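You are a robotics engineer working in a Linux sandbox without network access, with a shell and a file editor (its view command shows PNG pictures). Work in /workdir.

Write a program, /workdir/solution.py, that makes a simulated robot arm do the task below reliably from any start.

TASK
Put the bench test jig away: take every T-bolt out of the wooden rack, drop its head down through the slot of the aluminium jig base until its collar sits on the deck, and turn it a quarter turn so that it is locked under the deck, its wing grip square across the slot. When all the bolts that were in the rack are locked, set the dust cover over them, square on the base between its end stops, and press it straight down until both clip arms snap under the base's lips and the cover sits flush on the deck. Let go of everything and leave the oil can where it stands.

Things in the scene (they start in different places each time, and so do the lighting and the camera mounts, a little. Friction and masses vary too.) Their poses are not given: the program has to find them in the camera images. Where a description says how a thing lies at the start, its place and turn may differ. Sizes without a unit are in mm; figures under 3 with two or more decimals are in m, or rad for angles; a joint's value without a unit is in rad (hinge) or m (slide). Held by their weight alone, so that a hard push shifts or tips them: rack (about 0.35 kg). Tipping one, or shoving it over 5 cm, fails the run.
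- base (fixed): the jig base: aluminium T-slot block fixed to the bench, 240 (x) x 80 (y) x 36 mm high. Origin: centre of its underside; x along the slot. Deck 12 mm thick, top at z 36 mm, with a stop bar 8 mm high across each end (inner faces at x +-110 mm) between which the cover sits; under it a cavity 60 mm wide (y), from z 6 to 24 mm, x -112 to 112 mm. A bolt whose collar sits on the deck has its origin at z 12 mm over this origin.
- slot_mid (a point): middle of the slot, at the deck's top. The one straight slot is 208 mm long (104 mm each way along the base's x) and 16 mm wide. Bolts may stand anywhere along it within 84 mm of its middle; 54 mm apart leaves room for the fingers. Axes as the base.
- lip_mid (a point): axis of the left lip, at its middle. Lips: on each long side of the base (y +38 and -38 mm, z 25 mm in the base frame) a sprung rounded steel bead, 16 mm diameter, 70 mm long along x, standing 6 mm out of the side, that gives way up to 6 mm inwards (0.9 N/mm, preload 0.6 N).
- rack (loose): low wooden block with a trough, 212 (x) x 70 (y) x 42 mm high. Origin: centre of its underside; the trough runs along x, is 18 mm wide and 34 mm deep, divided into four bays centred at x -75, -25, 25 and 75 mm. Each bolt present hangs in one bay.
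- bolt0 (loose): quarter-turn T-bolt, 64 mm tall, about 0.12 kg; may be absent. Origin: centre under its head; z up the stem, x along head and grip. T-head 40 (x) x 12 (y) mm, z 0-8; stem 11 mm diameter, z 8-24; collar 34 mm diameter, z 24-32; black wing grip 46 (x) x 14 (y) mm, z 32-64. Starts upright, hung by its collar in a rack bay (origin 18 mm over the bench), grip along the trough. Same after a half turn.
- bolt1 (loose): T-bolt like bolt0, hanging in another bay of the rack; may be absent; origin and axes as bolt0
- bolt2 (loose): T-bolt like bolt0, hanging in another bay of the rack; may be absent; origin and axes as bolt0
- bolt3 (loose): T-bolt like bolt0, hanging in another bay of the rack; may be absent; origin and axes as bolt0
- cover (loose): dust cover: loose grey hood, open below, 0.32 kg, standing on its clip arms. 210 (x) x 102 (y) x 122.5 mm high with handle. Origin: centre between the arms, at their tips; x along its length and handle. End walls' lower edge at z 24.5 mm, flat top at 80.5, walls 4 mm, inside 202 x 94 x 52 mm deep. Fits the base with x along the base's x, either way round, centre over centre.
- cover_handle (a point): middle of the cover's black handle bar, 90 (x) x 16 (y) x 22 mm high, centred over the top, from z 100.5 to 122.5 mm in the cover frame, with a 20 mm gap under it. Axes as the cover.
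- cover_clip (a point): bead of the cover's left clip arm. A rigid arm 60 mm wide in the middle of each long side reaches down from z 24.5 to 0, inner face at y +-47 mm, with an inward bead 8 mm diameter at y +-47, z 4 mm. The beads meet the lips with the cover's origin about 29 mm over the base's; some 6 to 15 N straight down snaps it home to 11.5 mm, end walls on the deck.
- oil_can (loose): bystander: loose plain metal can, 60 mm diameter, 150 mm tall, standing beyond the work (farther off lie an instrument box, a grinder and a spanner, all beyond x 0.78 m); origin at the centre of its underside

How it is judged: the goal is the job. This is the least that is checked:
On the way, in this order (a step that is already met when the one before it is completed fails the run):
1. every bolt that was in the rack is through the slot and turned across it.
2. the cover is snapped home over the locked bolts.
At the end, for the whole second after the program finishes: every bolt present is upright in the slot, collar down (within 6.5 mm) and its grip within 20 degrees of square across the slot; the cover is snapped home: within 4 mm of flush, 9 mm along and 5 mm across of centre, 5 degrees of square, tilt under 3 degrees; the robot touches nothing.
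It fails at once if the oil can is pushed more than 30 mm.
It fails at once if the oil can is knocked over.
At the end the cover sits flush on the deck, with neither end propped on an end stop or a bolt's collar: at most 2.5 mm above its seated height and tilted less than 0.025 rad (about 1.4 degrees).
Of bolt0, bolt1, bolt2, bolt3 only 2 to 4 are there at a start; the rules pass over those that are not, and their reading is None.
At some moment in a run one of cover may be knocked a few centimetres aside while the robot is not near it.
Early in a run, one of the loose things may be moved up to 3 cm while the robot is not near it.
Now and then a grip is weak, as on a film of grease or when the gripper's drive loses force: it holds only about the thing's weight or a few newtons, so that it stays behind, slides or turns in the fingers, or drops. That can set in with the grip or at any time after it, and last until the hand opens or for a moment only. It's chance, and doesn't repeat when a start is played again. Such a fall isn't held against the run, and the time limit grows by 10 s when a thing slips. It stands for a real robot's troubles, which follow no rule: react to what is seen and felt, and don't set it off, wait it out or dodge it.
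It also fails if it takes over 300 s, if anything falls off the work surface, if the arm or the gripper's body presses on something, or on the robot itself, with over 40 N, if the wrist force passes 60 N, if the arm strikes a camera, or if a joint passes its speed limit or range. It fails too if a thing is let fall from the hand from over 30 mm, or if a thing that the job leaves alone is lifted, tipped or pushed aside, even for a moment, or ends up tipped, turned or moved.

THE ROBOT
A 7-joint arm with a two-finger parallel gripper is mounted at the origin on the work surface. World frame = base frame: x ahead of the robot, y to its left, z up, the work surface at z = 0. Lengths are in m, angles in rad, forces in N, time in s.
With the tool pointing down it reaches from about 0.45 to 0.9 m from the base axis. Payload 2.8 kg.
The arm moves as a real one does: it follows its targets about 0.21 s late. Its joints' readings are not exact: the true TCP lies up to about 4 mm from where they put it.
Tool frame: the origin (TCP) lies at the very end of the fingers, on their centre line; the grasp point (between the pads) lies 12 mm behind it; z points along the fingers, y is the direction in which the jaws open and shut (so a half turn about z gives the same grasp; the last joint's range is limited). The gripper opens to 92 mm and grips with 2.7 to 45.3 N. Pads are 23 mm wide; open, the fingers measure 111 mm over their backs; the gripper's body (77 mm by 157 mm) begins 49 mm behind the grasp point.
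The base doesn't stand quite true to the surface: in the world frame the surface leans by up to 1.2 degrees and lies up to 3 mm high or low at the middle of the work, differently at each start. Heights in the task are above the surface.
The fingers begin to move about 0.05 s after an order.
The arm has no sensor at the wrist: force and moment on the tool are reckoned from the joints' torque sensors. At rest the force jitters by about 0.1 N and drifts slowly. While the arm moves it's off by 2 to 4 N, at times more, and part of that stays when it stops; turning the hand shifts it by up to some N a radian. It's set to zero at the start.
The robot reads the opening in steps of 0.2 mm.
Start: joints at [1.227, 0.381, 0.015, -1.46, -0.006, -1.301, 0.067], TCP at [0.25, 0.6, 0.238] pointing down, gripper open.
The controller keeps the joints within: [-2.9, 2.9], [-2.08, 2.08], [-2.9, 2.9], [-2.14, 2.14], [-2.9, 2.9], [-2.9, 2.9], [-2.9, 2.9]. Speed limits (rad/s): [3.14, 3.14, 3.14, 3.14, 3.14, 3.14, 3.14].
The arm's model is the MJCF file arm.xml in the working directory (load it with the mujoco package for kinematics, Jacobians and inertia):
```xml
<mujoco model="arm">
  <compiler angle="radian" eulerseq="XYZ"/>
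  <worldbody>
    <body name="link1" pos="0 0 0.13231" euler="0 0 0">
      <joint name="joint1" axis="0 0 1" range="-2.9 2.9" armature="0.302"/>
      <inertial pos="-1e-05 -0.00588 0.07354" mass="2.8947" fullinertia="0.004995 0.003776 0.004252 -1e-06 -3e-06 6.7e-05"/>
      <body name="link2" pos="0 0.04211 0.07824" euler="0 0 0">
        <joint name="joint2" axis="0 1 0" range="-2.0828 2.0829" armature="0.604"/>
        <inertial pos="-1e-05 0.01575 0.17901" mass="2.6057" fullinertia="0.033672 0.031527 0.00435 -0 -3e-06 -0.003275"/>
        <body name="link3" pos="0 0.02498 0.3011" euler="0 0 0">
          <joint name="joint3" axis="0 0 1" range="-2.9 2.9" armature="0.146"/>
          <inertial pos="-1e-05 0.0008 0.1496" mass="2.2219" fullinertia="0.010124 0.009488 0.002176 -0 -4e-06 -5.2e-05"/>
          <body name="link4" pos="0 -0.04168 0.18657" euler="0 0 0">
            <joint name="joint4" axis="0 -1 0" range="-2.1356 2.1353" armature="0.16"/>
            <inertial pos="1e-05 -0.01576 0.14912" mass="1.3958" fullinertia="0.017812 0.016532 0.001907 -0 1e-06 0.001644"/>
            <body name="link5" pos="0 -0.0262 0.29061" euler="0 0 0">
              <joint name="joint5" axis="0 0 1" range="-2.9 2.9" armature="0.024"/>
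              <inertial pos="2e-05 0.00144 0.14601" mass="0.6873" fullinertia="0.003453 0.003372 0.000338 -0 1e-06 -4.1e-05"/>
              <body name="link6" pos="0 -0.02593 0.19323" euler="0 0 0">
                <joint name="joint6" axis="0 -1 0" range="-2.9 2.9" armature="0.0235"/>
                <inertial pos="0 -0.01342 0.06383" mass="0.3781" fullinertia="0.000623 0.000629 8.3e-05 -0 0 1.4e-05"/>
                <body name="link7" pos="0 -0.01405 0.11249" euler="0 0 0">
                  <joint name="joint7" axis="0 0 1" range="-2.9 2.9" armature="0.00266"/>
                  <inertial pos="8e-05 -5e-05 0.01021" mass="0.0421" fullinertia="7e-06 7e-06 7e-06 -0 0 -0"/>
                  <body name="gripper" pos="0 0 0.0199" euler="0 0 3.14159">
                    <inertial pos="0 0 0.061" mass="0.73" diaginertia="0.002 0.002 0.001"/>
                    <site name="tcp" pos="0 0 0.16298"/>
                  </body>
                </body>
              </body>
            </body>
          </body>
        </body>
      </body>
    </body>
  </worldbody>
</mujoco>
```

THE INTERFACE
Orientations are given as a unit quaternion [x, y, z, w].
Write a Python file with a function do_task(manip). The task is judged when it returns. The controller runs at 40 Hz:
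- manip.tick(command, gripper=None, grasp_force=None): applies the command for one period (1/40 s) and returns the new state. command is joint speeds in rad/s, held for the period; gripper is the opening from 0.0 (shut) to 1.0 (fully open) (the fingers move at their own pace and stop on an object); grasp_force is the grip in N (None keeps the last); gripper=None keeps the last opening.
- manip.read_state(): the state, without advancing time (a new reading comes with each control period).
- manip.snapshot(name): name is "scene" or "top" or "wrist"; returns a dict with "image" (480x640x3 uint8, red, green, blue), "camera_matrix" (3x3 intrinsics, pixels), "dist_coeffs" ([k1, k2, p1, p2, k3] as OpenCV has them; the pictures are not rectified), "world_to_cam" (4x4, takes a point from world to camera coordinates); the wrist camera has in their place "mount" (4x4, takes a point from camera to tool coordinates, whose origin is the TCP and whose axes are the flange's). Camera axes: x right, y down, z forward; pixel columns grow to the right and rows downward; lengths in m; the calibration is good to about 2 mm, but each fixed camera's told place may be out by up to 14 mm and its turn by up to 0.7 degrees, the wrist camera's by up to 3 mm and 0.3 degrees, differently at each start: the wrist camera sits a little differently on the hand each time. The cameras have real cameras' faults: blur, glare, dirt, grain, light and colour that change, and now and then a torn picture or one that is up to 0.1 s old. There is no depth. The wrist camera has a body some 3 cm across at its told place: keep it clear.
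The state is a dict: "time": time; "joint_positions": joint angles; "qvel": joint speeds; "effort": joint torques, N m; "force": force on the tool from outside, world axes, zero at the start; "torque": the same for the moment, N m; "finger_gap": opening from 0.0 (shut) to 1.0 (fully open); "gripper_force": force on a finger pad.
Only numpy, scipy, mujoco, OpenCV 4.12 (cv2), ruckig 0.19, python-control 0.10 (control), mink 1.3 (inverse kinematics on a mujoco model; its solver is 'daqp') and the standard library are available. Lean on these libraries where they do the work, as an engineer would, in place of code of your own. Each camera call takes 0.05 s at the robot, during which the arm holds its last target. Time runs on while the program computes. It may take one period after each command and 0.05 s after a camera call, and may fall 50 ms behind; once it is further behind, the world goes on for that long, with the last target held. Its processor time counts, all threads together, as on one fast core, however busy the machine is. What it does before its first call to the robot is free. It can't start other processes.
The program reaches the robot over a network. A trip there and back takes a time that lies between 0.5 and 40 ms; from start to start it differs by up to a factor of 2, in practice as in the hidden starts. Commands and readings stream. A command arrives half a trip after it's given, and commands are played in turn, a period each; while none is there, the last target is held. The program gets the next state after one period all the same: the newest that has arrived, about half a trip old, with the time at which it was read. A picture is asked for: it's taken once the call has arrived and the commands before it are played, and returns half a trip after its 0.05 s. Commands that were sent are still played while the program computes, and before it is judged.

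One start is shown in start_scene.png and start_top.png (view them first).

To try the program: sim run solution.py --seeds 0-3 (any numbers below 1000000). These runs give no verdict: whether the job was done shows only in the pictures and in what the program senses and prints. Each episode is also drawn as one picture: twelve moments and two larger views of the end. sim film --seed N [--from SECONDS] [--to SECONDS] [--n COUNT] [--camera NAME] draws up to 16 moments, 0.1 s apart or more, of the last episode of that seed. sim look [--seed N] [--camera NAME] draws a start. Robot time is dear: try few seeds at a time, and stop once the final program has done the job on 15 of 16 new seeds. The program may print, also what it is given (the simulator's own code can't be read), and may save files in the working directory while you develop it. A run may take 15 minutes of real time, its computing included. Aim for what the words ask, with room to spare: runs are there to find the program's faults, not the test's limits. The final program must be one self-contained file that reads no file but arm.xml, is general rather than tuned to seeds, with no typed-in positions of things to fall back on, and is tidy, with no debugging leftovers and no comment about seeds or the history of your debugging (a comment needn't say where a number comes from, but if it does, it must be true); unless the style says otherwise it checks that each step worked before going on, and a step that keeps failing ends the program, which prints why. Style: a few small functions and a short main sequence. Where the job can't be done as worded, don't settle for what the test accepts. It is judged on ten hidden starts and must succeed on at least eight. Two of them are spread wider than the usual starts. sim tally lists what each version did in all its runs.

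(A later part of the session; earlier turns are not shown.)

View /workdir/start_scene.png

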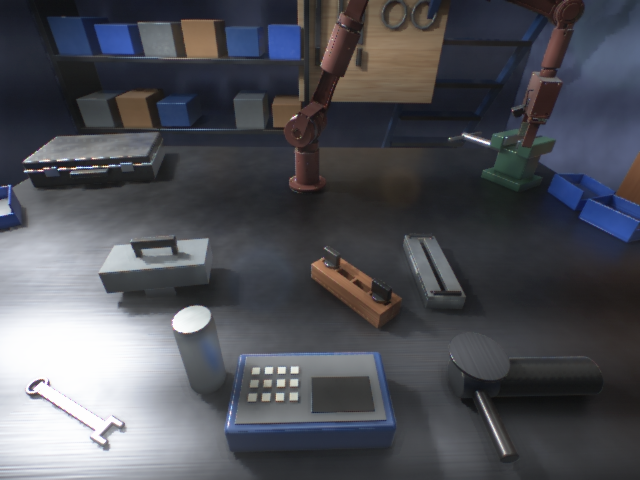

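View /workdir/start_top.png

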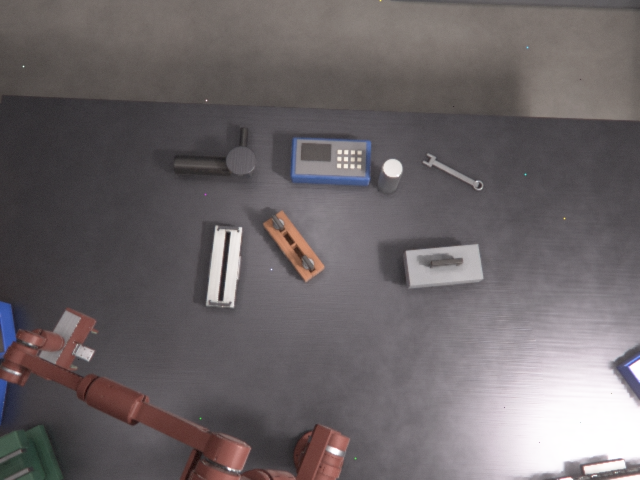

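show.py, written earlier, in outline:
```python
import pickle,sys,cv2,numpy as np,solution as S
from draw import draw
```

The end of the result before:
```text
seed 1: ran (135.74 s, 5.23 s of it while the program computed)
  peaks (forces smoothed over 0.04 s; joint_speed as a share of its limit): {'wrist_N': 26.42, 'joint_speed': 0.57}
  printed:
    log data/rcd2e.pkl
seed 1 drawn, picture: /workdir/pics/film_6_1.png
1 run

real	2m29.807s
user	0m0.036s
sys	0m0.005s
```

```bash
cd /workdir; python show.py cd2e ev; python show.py cd2e v; python show.py cd2e p
```

View /workdir/m.png

View /workdir/m2.png

View /workdir/pics/film_6_1.png

```text
   8.3 search  -> [(525.0 -227.5 0.0 | 0.0 0.0 yaw 17.3) 0.8851]
   8.3    fit base [0, 1, 2] (521.8 -227.5 -1.7 | 0.5 0.2 yaw 18.1) sup 0.94 d (-3.0 0.9 -1.7 | 0.6 0.1 yaw 0.8) 
   8.3 search  -> [(642.5 72.5 0.0 | 0.0 -0.0 yaw -70.9) 0.8467]
   8.3    fit cover [0, 1, 2] (640.1 72.0 -2.5 | 1.5 0.0 yaw -71.4) sup 0.79 d (-0.3 -2.4 -2.5 | 0.4 1.4 yaw -0.5) 
   8.3 search  -> [(472.5 352.5 0.0 | 0.0 0.0 yaw 5.9) 0.7450]
   8.3    fit rack [0, 1, 2] (473.5 352.2 2.3 | 1.2 0.1 yaw 6.5) sup 0.95 d (1.0 -0.4 2.3 | 1.2 -0.0 yaw 0.7) 
   8.3 search  -> [(725.0 -140.0 0.0 | 0.0 0.0 yaw 0.0) 0.9369]
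   8.3    fit oil can [0, 1, 2] (726.6 -139.6 -2.9 | 0.2 0.2 yaw -0.3) sup 0.73 d (1.6 0.4 -2.9 | 0.2 0.2 yaw -0.3) 
  15.2 search  -> [(473.5 352.2 2.3 | 0.0 0.0 yaw 5.9) 0.7729]
  15.2    fit rack [3] (471.6 351.7 -0.4 | 0.6 0.1 yaw 6.5) sup 0.96 d (-1.9 -0.3 -2.7 | 0.6 0.0 yaw 0.7) 
  15.2 woodiness  -> -0.0305
  15.2 woodiness  -> 0.2255
  15.2    fit bolt [3] (397.9 343.4 17.6 | 0.3 0.0 yaw 6.3) sup 0.92 d (0.7 0.1 -0.7 | -0.3 0.0 yaw -0.2) 
  15.2 woodiness  -> -0.0299
  15.2 woodiness  -> 0.2612
  15.2    fit bolt [3] (447.1 348.9 17.1 | 0.8 0.0 yaw 7.1) sup 1.00 d (0.1 0.0 -0.7 | 0.2 -0.1 yaw 0.5) 
  15.2 woodiness  -> 0.2834
  15.2 woodiness  -> 0.2800
  15.2 woodiness  -> -0.0282
  15.2 woodiness  -> 0.2851
  15.2    fit bolt [3] (547.3 360.4 15.8 | 0.6 -0.1 yaw 6.4) sup 0.98 d (1.0 0.0 -1.0 | 0.0 -0.1 yaw -0.1) 
  15.2 plan_seats  -> [-0.047  0.     0.047]
  27.8    fit base [4, 5, 6, 7] (523.8 -229.5 -3.7 | 0.6 -0.1 yaw 18.1) sup 0.95 d (1.3 -2.5 -2.0 | -0.1 -0.3 yaw -0.0) mount (1.4 -3.1 -1.1 | 0.1 0.2 yaw 0.0)
  32.5 search  -> [(474.1 349.2 -0.4 | 0.0 0.0 yaw 5.9) 0.7470]
  32.5    fit rack [8] (473.7 350.4 0.1 | 0.6 0.0 yaw 6.6) sup 0.93 d (-0.4 1.2 0.6 | 0.6 -0.0 yaw 0.7) 
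  32.5 woodiness  -> -0.0321
  32.5 woodiness  -> 0.2324
  32.5    fit bolt [8] (399.9 342.0 18.3 | 0.4 -0.0 yaw 6.5) sup 0.94 d (0.6 0.2 -0.7 | -0.3 -0.0 yaw -0.1) 
  32.5 woodiness  -> -0.0281
  32.5 woodiness  -> 0.2621
  32.5    fit bolt [8] (449.1 347.6 17.7 | 0.8 0.1 yaw 5.6) sup 1.00 d (0.1 0.1 -0.7 | 0.2 0.1 yaw -0.9) 
  32.5 woodiness  -> 0.2831
  32.5 woodiness  -> 0.2824
  32.5 woodiness  -> -0.0295
  32.5 woodiness  -> 0.2845
  32.5    fit bolt [8] (549.5 359.2 16.2 | 0.7 -0.1 yaw 6.6) sup 0.98 d (1.2 0.1 -1.1 | 0.0 -0.1 yaw 0.1) 
  36.7 grasp  -> True
  36.7 carry_height  -> 0.1385
  44.2    fit base [10] (523.7 -229.3 -2.5 | 0.6 -0.1 yaw 18.2) sup 0.74 d (-0.0 0.2 1.2 | 0.0 0.0 yaw 0.1) 
  47.6 feel [ 0.0419] -> 0.0496
  47.6 insert  -> (523.7 -229.3 -2.5 | 0.6 -0.1 yaw 18.2)
  51.1 turn_across  -> None
  54.8 search  -> [(481.2 -244.1 8.7 | 0.0 -0.0 yaw -72.0) 0.4992]
  54.8    fit bolt [11] (480.8 -244.9 5.8 | 0.4 0.1 yaw -71.9) sup 0.91 d (0.6 -0.7 -2.9 | 0.0 0.4 yaw 0.1) 
  55.6 move_bolt  -> (480.8 -244.9 5.8 | 0.4 0.1 yaw -71.9)
  59.3 search  -> [(473.7 350.4 0.1 | 0.0 0.0 yaw 5.9) 0.8430]
  59.3    fit rack [12] (473.7 350.3 0.4 | 0.7 0.1 yaw 6.5) sup 0.98 d (-0.0 -0.1 0.3 | 0.7 0.0 yaw 0.6) 
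  59.3 woodiness  -> 0.2176
  59.3 woodiness  -> 0.2322
  59.3 woodiness  -> -0.0288
  59.3 woodiness  -> 0.2659
  59.3    fit bolt [12] (449.2 347.4 18.0 | 0.9 0.1 yaw 7.1) sup 0.94 d (0.2 -0.2 -0.8 | 0.2 -0.0 yaw 0.6) 
  59.3 woodiness  -> 0.2863
  59.3 woodiness  -> 0.2813
  59.3 woodiness  -> -0.0278
  59.3 woodiness  -> 0.2872
  59.3    fit bolt [12] (549.4 359.0 16.4 | 0.8 0.0 yaw 6.6) sup 1.00 d (1.1 0.0 -1.1 | 0.1 -0.1 yaw 0.1) 
  63.4 grasp  -> True
  63.4 carry_height  -> 0.1385
  70.8    fit base [14] (523.7 -228.8 -3.0 | 0.6 -0.1 yaw 17.9) sup 0.90 d (0.1 0.7 0.7 | -0.0 0.0 yaw -0.2) 
  74.3 feel [ 0.0410] -> 0.0494
  74.3 insert  -> (523.7 -228.8 -3.0 | 0.6 -0.1 yaw 17.9)
  77.9 turn_across  -> None
  81.5 search  -> [(525.9 -228.5 8.3 | 0.0 -0.0 yaw -72.0) 0.4541]
  81.5    fit bolt [15] (525.1 -228.5 6.1 | 0.1 0.3 yaw -72.6) sup 0.93 d (-0.3 -0.8 -2.2 | -0.3 0.2 yaw -0.6) 
  82.3 move_bolt  -> (525.1 -228.5 6.1 | 0.1 0.3 yaw -72.6)
  85.9 search  -> [(473.7 350.3 0.4 | 0.0 0.0 yaw 5.9) 0.8527]
  85.9    fit rack [16] (473.3 350.4 0.3 | 0.7 0.0 yaw 6.5) sup 0.97 d (-0.3 0.1 -0.1 | 0.7 -0.0 yaw 0.7) 
  85.9 woodiness  -> 0.2190
  85.9 woodiness  -> 0.2358
  85.9 woodiness  -> 0.2664
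  85.9 woodiness  -> 0.2639
  85.9 woodiness  -> 0.2870
  85.9 woodiness  -> 0.2825
  85.9 woodiness  -> -0.0284
  85.9 woodiness  -> 0.2889
  85.9    fit bolt [16] (549.4 359.2 16.3 | 0.8 -0.1 yaw 6.7) sup 0.93 d (1.4 0.1 -1.1 | 0.0 -0.1 yaw 0.2) 
  90.7 grasp  -> True
  90.7 carry_height  -> 0.1385
  98.1    fit base [18] (523.5 -229.4 -2.7 | 0.6 -0.1 yaw 18.2) sup 0.83 d (-0.2 0.2 1.0 | -0.0 0.0 yaw 0.1) 
 101.5 feel [ 0.0408] -> 0.0487
 101.5 insert  -> (523.5 -229.4 -2.7 | 0.6 -0.1 yaw 18.2)
 105.0 turn_across  -> None
 108.7 search  -> [(570.6 -214.9 7.9 | 0.0 -0.0 yaw -72.0) 0.5014]
 108.7    fit bolt [19] (569.4 -214.8 7.7 | 0.7 0.3 yaw -72.1) sup 0.96 d (-0.5 -1.1 -0.2 | -0.1 0.8 yaw -0.1) 
 109.5 move_bolt  -> (569.4 -214.8 7.7 | 0.7 0.3 yaw -72.1)
 110.9    fit base [20] (524.3 -229.3 -5.0 | 0.5 -0.1 yaw 18.1) sup 0.74 d (0.5 -0.0 -1.2 | -0.0 -0.0 yaw 0.0) 
 114.3 search  -> [(615.1 34.5 -2.5 | 0.0 -0.0 yaw -70.9) 0.7520]
 114.3    fit cover [21] (611.4 33.3 -2.7 | 2.4 0.3 yaw -71.5) sup 0.94 d (-0.1 -3.9 -0.2 | 0.5 2.4 yaw -0.6) 
 116.2 search  -> [(616.4 33.3 -2.7 | 0.0 -0.0 yaw -70.9) 0.8840]
 116.2    fit cover [22] (613.3 34.2 -2.3 | 1.1 -0.5 yaw -71.5) sup 0.94 d (-1.8 -2.7 0.4 | 0.8 0.8 yaw -0.7) 
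 120.5 grasp  -> True
 120.5 carry_height  -> 0.1651
 126.0    fit cover [24] (523.0 -230.5 165.1 | 0.7 0.3 yaw 18.2) sup 0.91 d (-1.3 -0.3 -0.1 | 0.7 0.1 yaw 0.1) 
 131.2 feel [ 0.1000] -> 0.1107
 134.3    fit cover [25] (524.8 -230.1 10.4 | 1.1 0.1 yaw 18.1) sup 0.94 d (0.2 -0.8 3.9 | 0.6 0.0 yaw -0.0)
```

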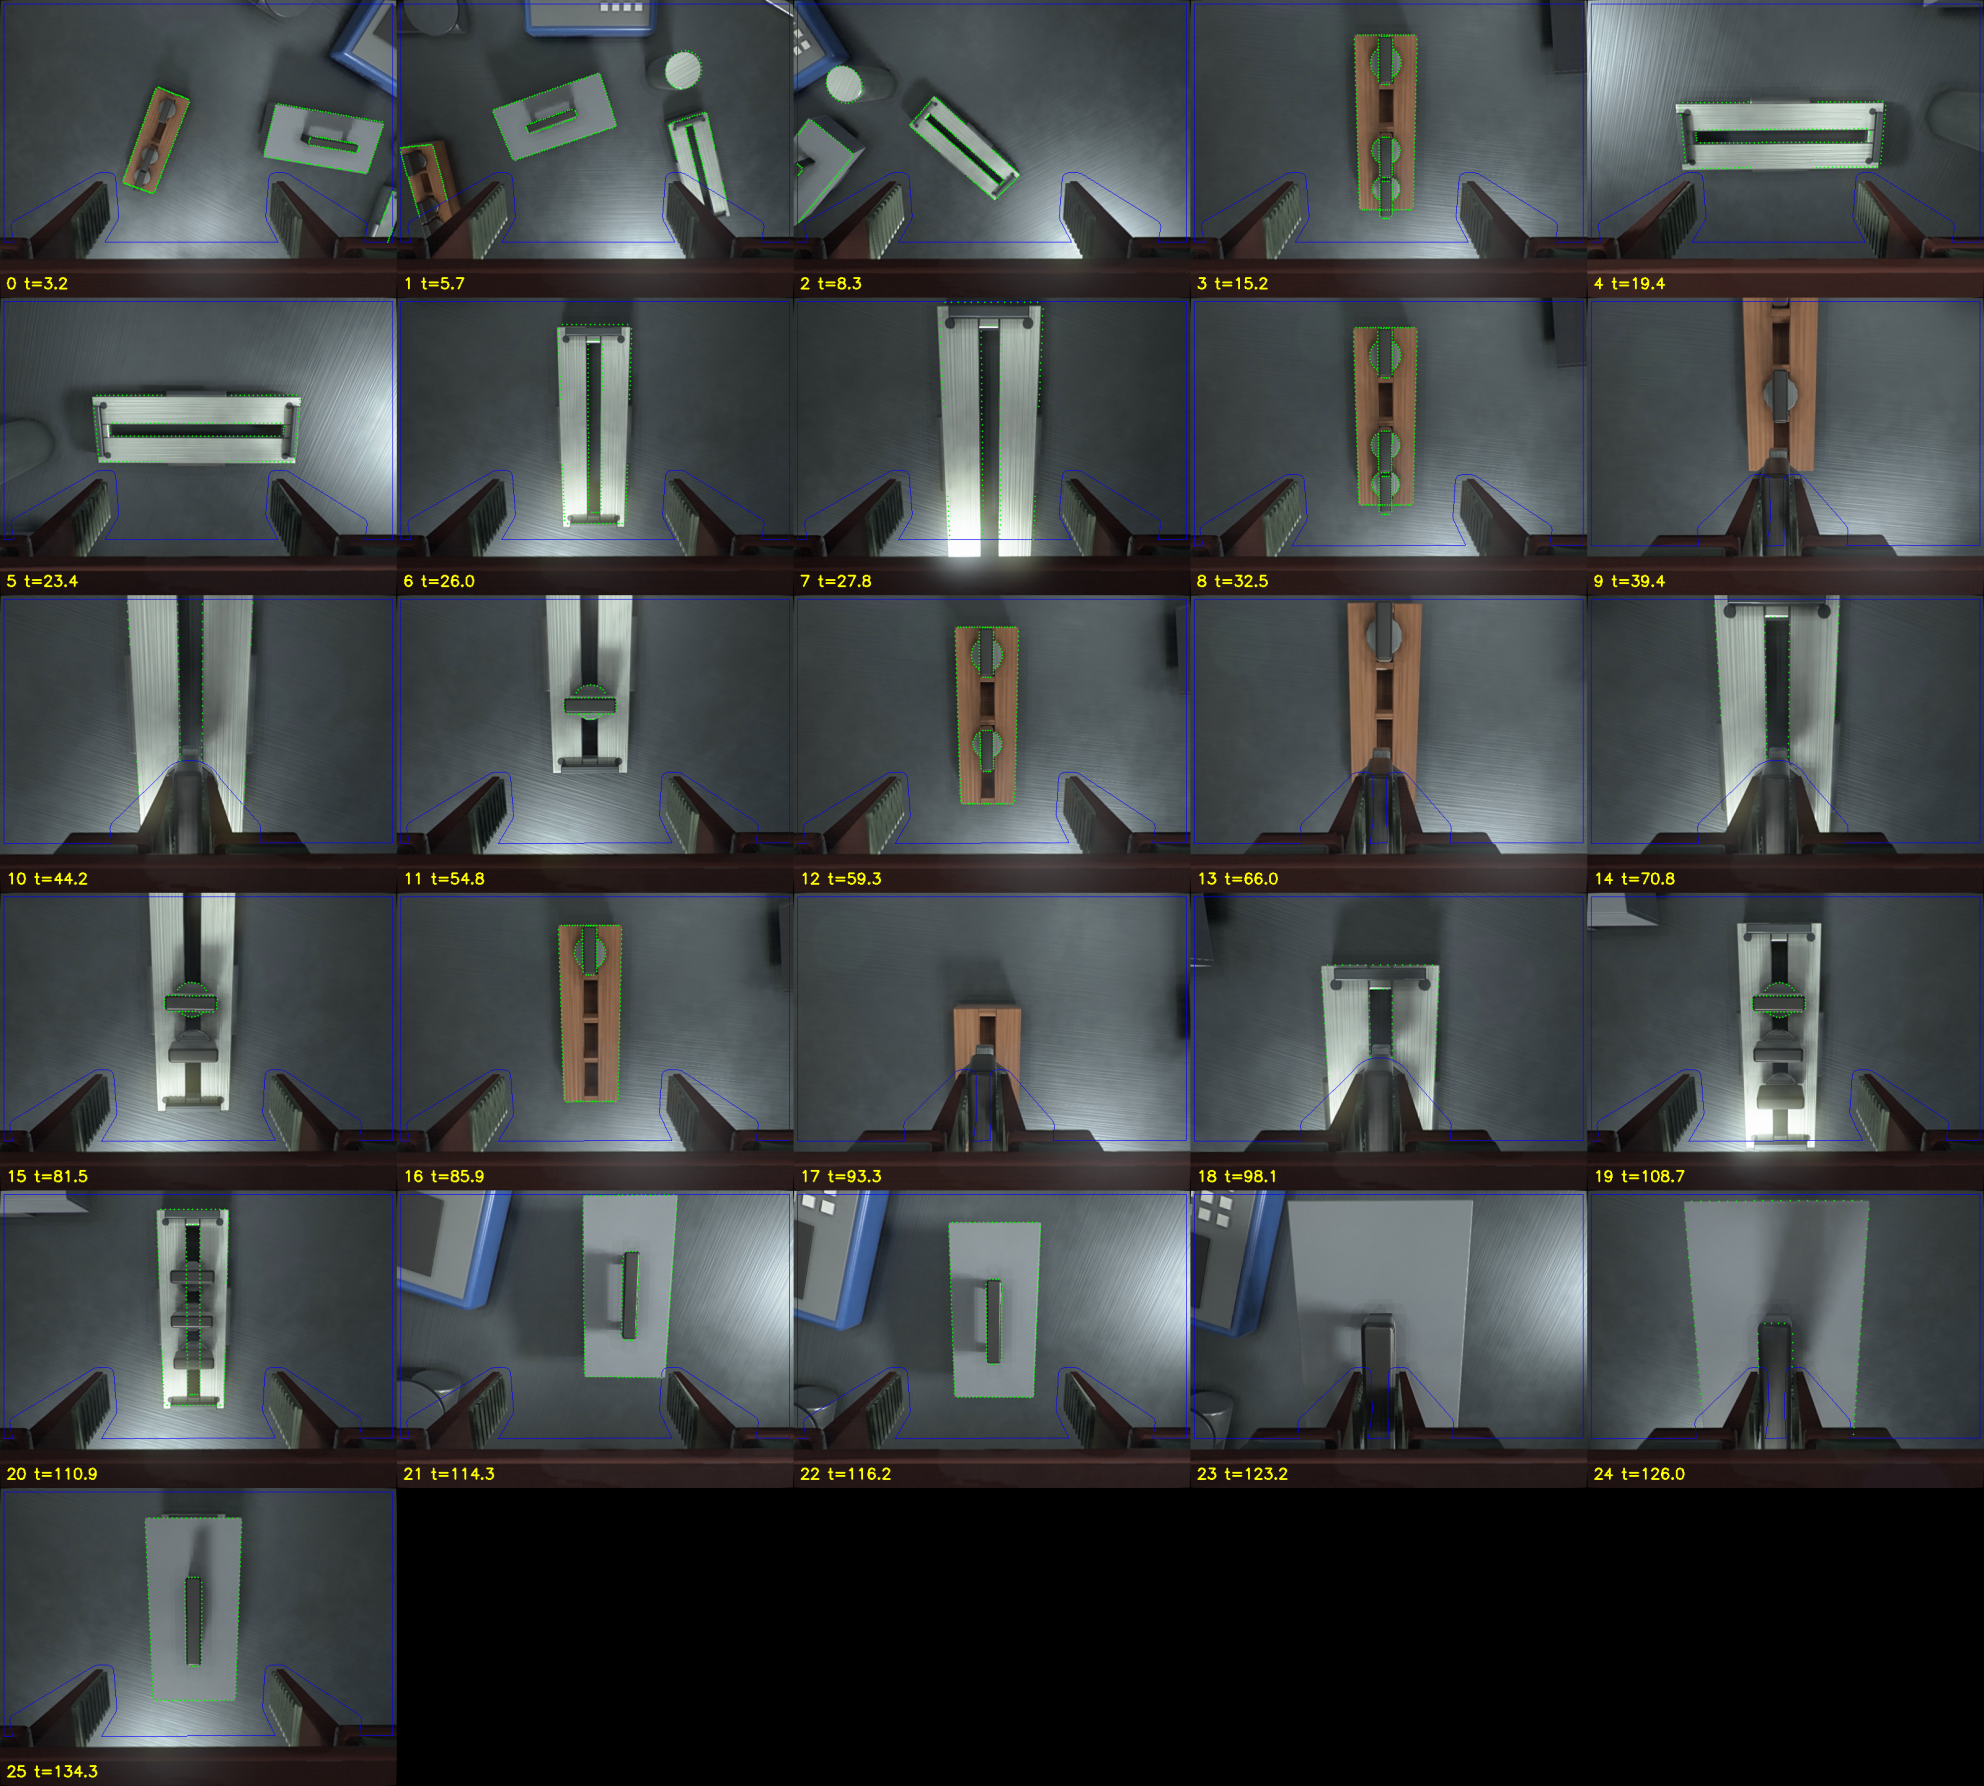

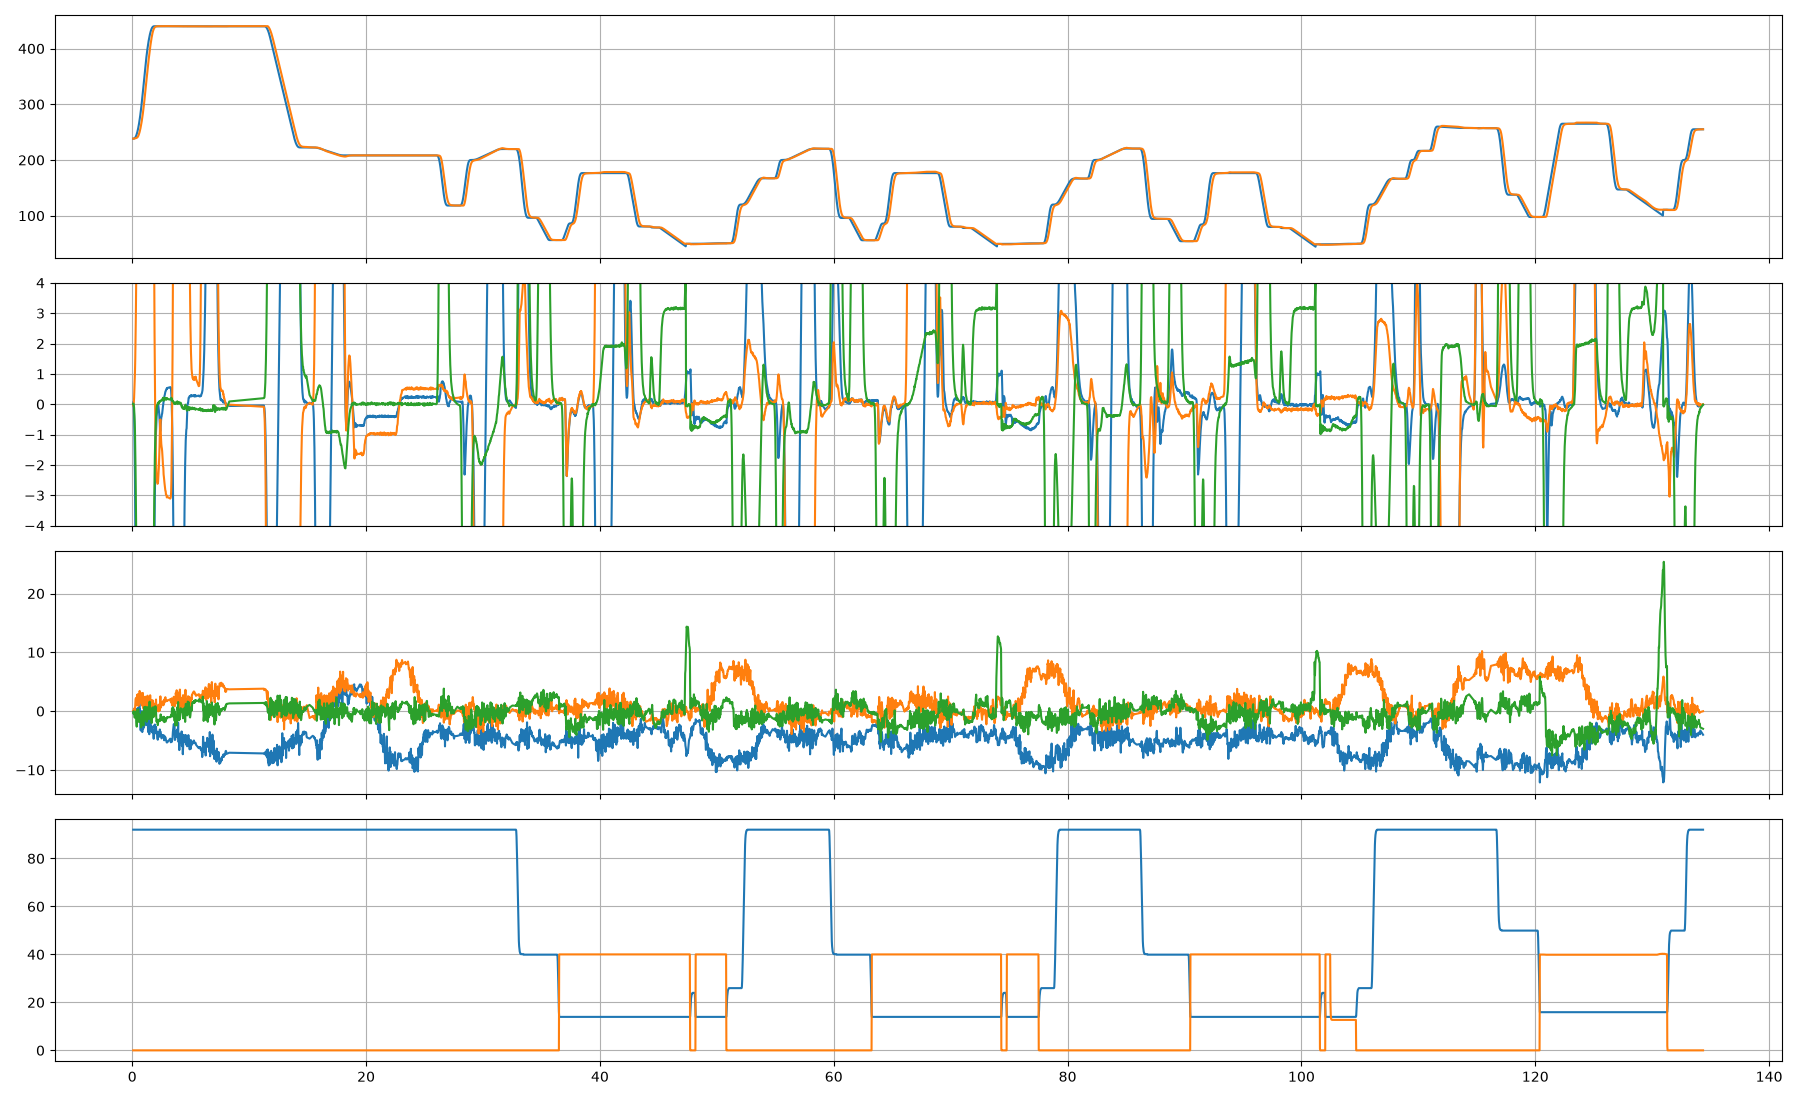

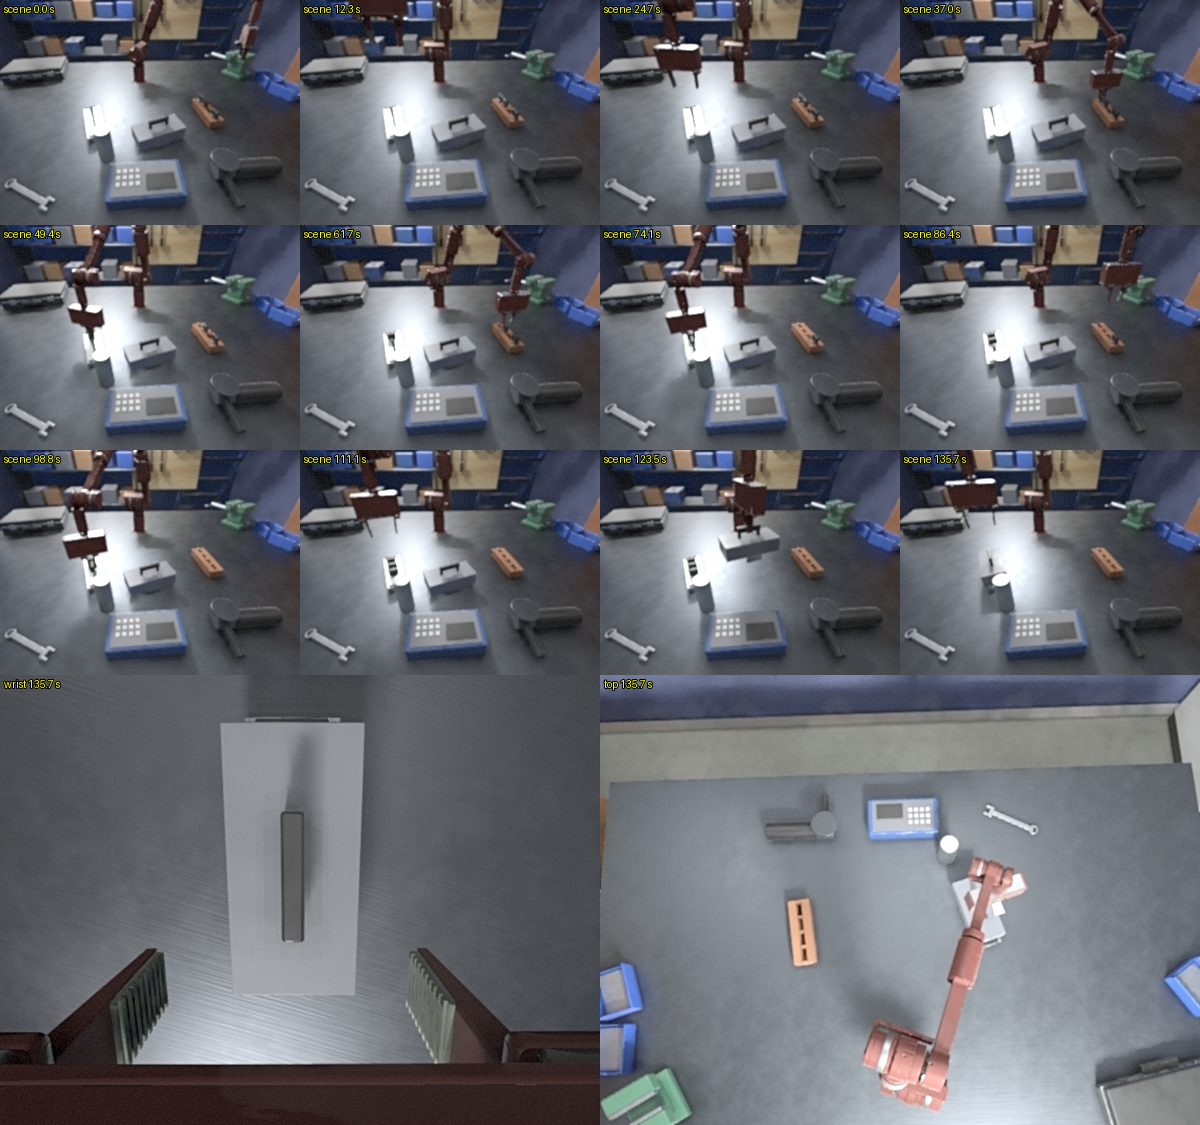

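```bash
cd /workdir; python - <<'E'
from show import *
L=load('cd2e')
cv2.imwrite('m.png',np.hstack([cv2.resize(np.clip(L['V'][i].image[220:430,240:380,::-1]*1.5,0,255),None,fx=3.4,fy=3.4,interpolation=cv2.INTER_CUBIC) for i in (9,10,17,18)]))
E
time sim run dev.py --seeds 8-11
```

View /workdir/m.png

```text
seed 8: ran (136.41 s, 5.58 s of it while the program computed)
  peaks (forces smoothed over 0.04 s; joint_speed as a share of its limit): {'wrist_N': 14.71, 'joint_speed': 0.53}
  printed:
    log data/r7326.pkl
seed 9: ran (131.29 s, 5.44 s of it while the program computed)
  peaks (forces smoothed over 0.04 s; joint_speed as a share of its limit): {'wrist_N': 21.89, 'joint_speed': 0.54}
  printed:
    log data/rb164.pkl
seed 10: ran (108.95 s, 4.92 s of it while the program computed)
  peaks (forces smoothed over 0.04 s; joint_speed as a share of its limit): {'wrist_N': 18.25, 'joint_speed': 0.44}
  printed:
    log data/r5c43.pkl
seed 11: ran (138.32 s, 5.72 s of it while the program computed)
  peaks (forces smoothed over 0.04 s; joint_speed as a share of its limit): {'wrist_N': 24.77, 'joint_speed': 0.57}
  printed:
    log data/r456a.pkl
seed 8 drawn, picture: /workdir/pics/film_10_8.png
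seed 9 drawn, picture: /workdir/pics/film_10_9.png
seed 10 drawn, picture: /workdir/pics/film_10_10.png
seed 11 drawn, picture: /workdir/pics/film_10_11.png
4 run
[ WARN:0@0.476] global loadsave.cpp:1063 imwrite_ Unsupported depth image for selected encoder is fallbacked to CV_8U.

real	2m56.598s
user	0m0.031s
sys	0m0.004s
```

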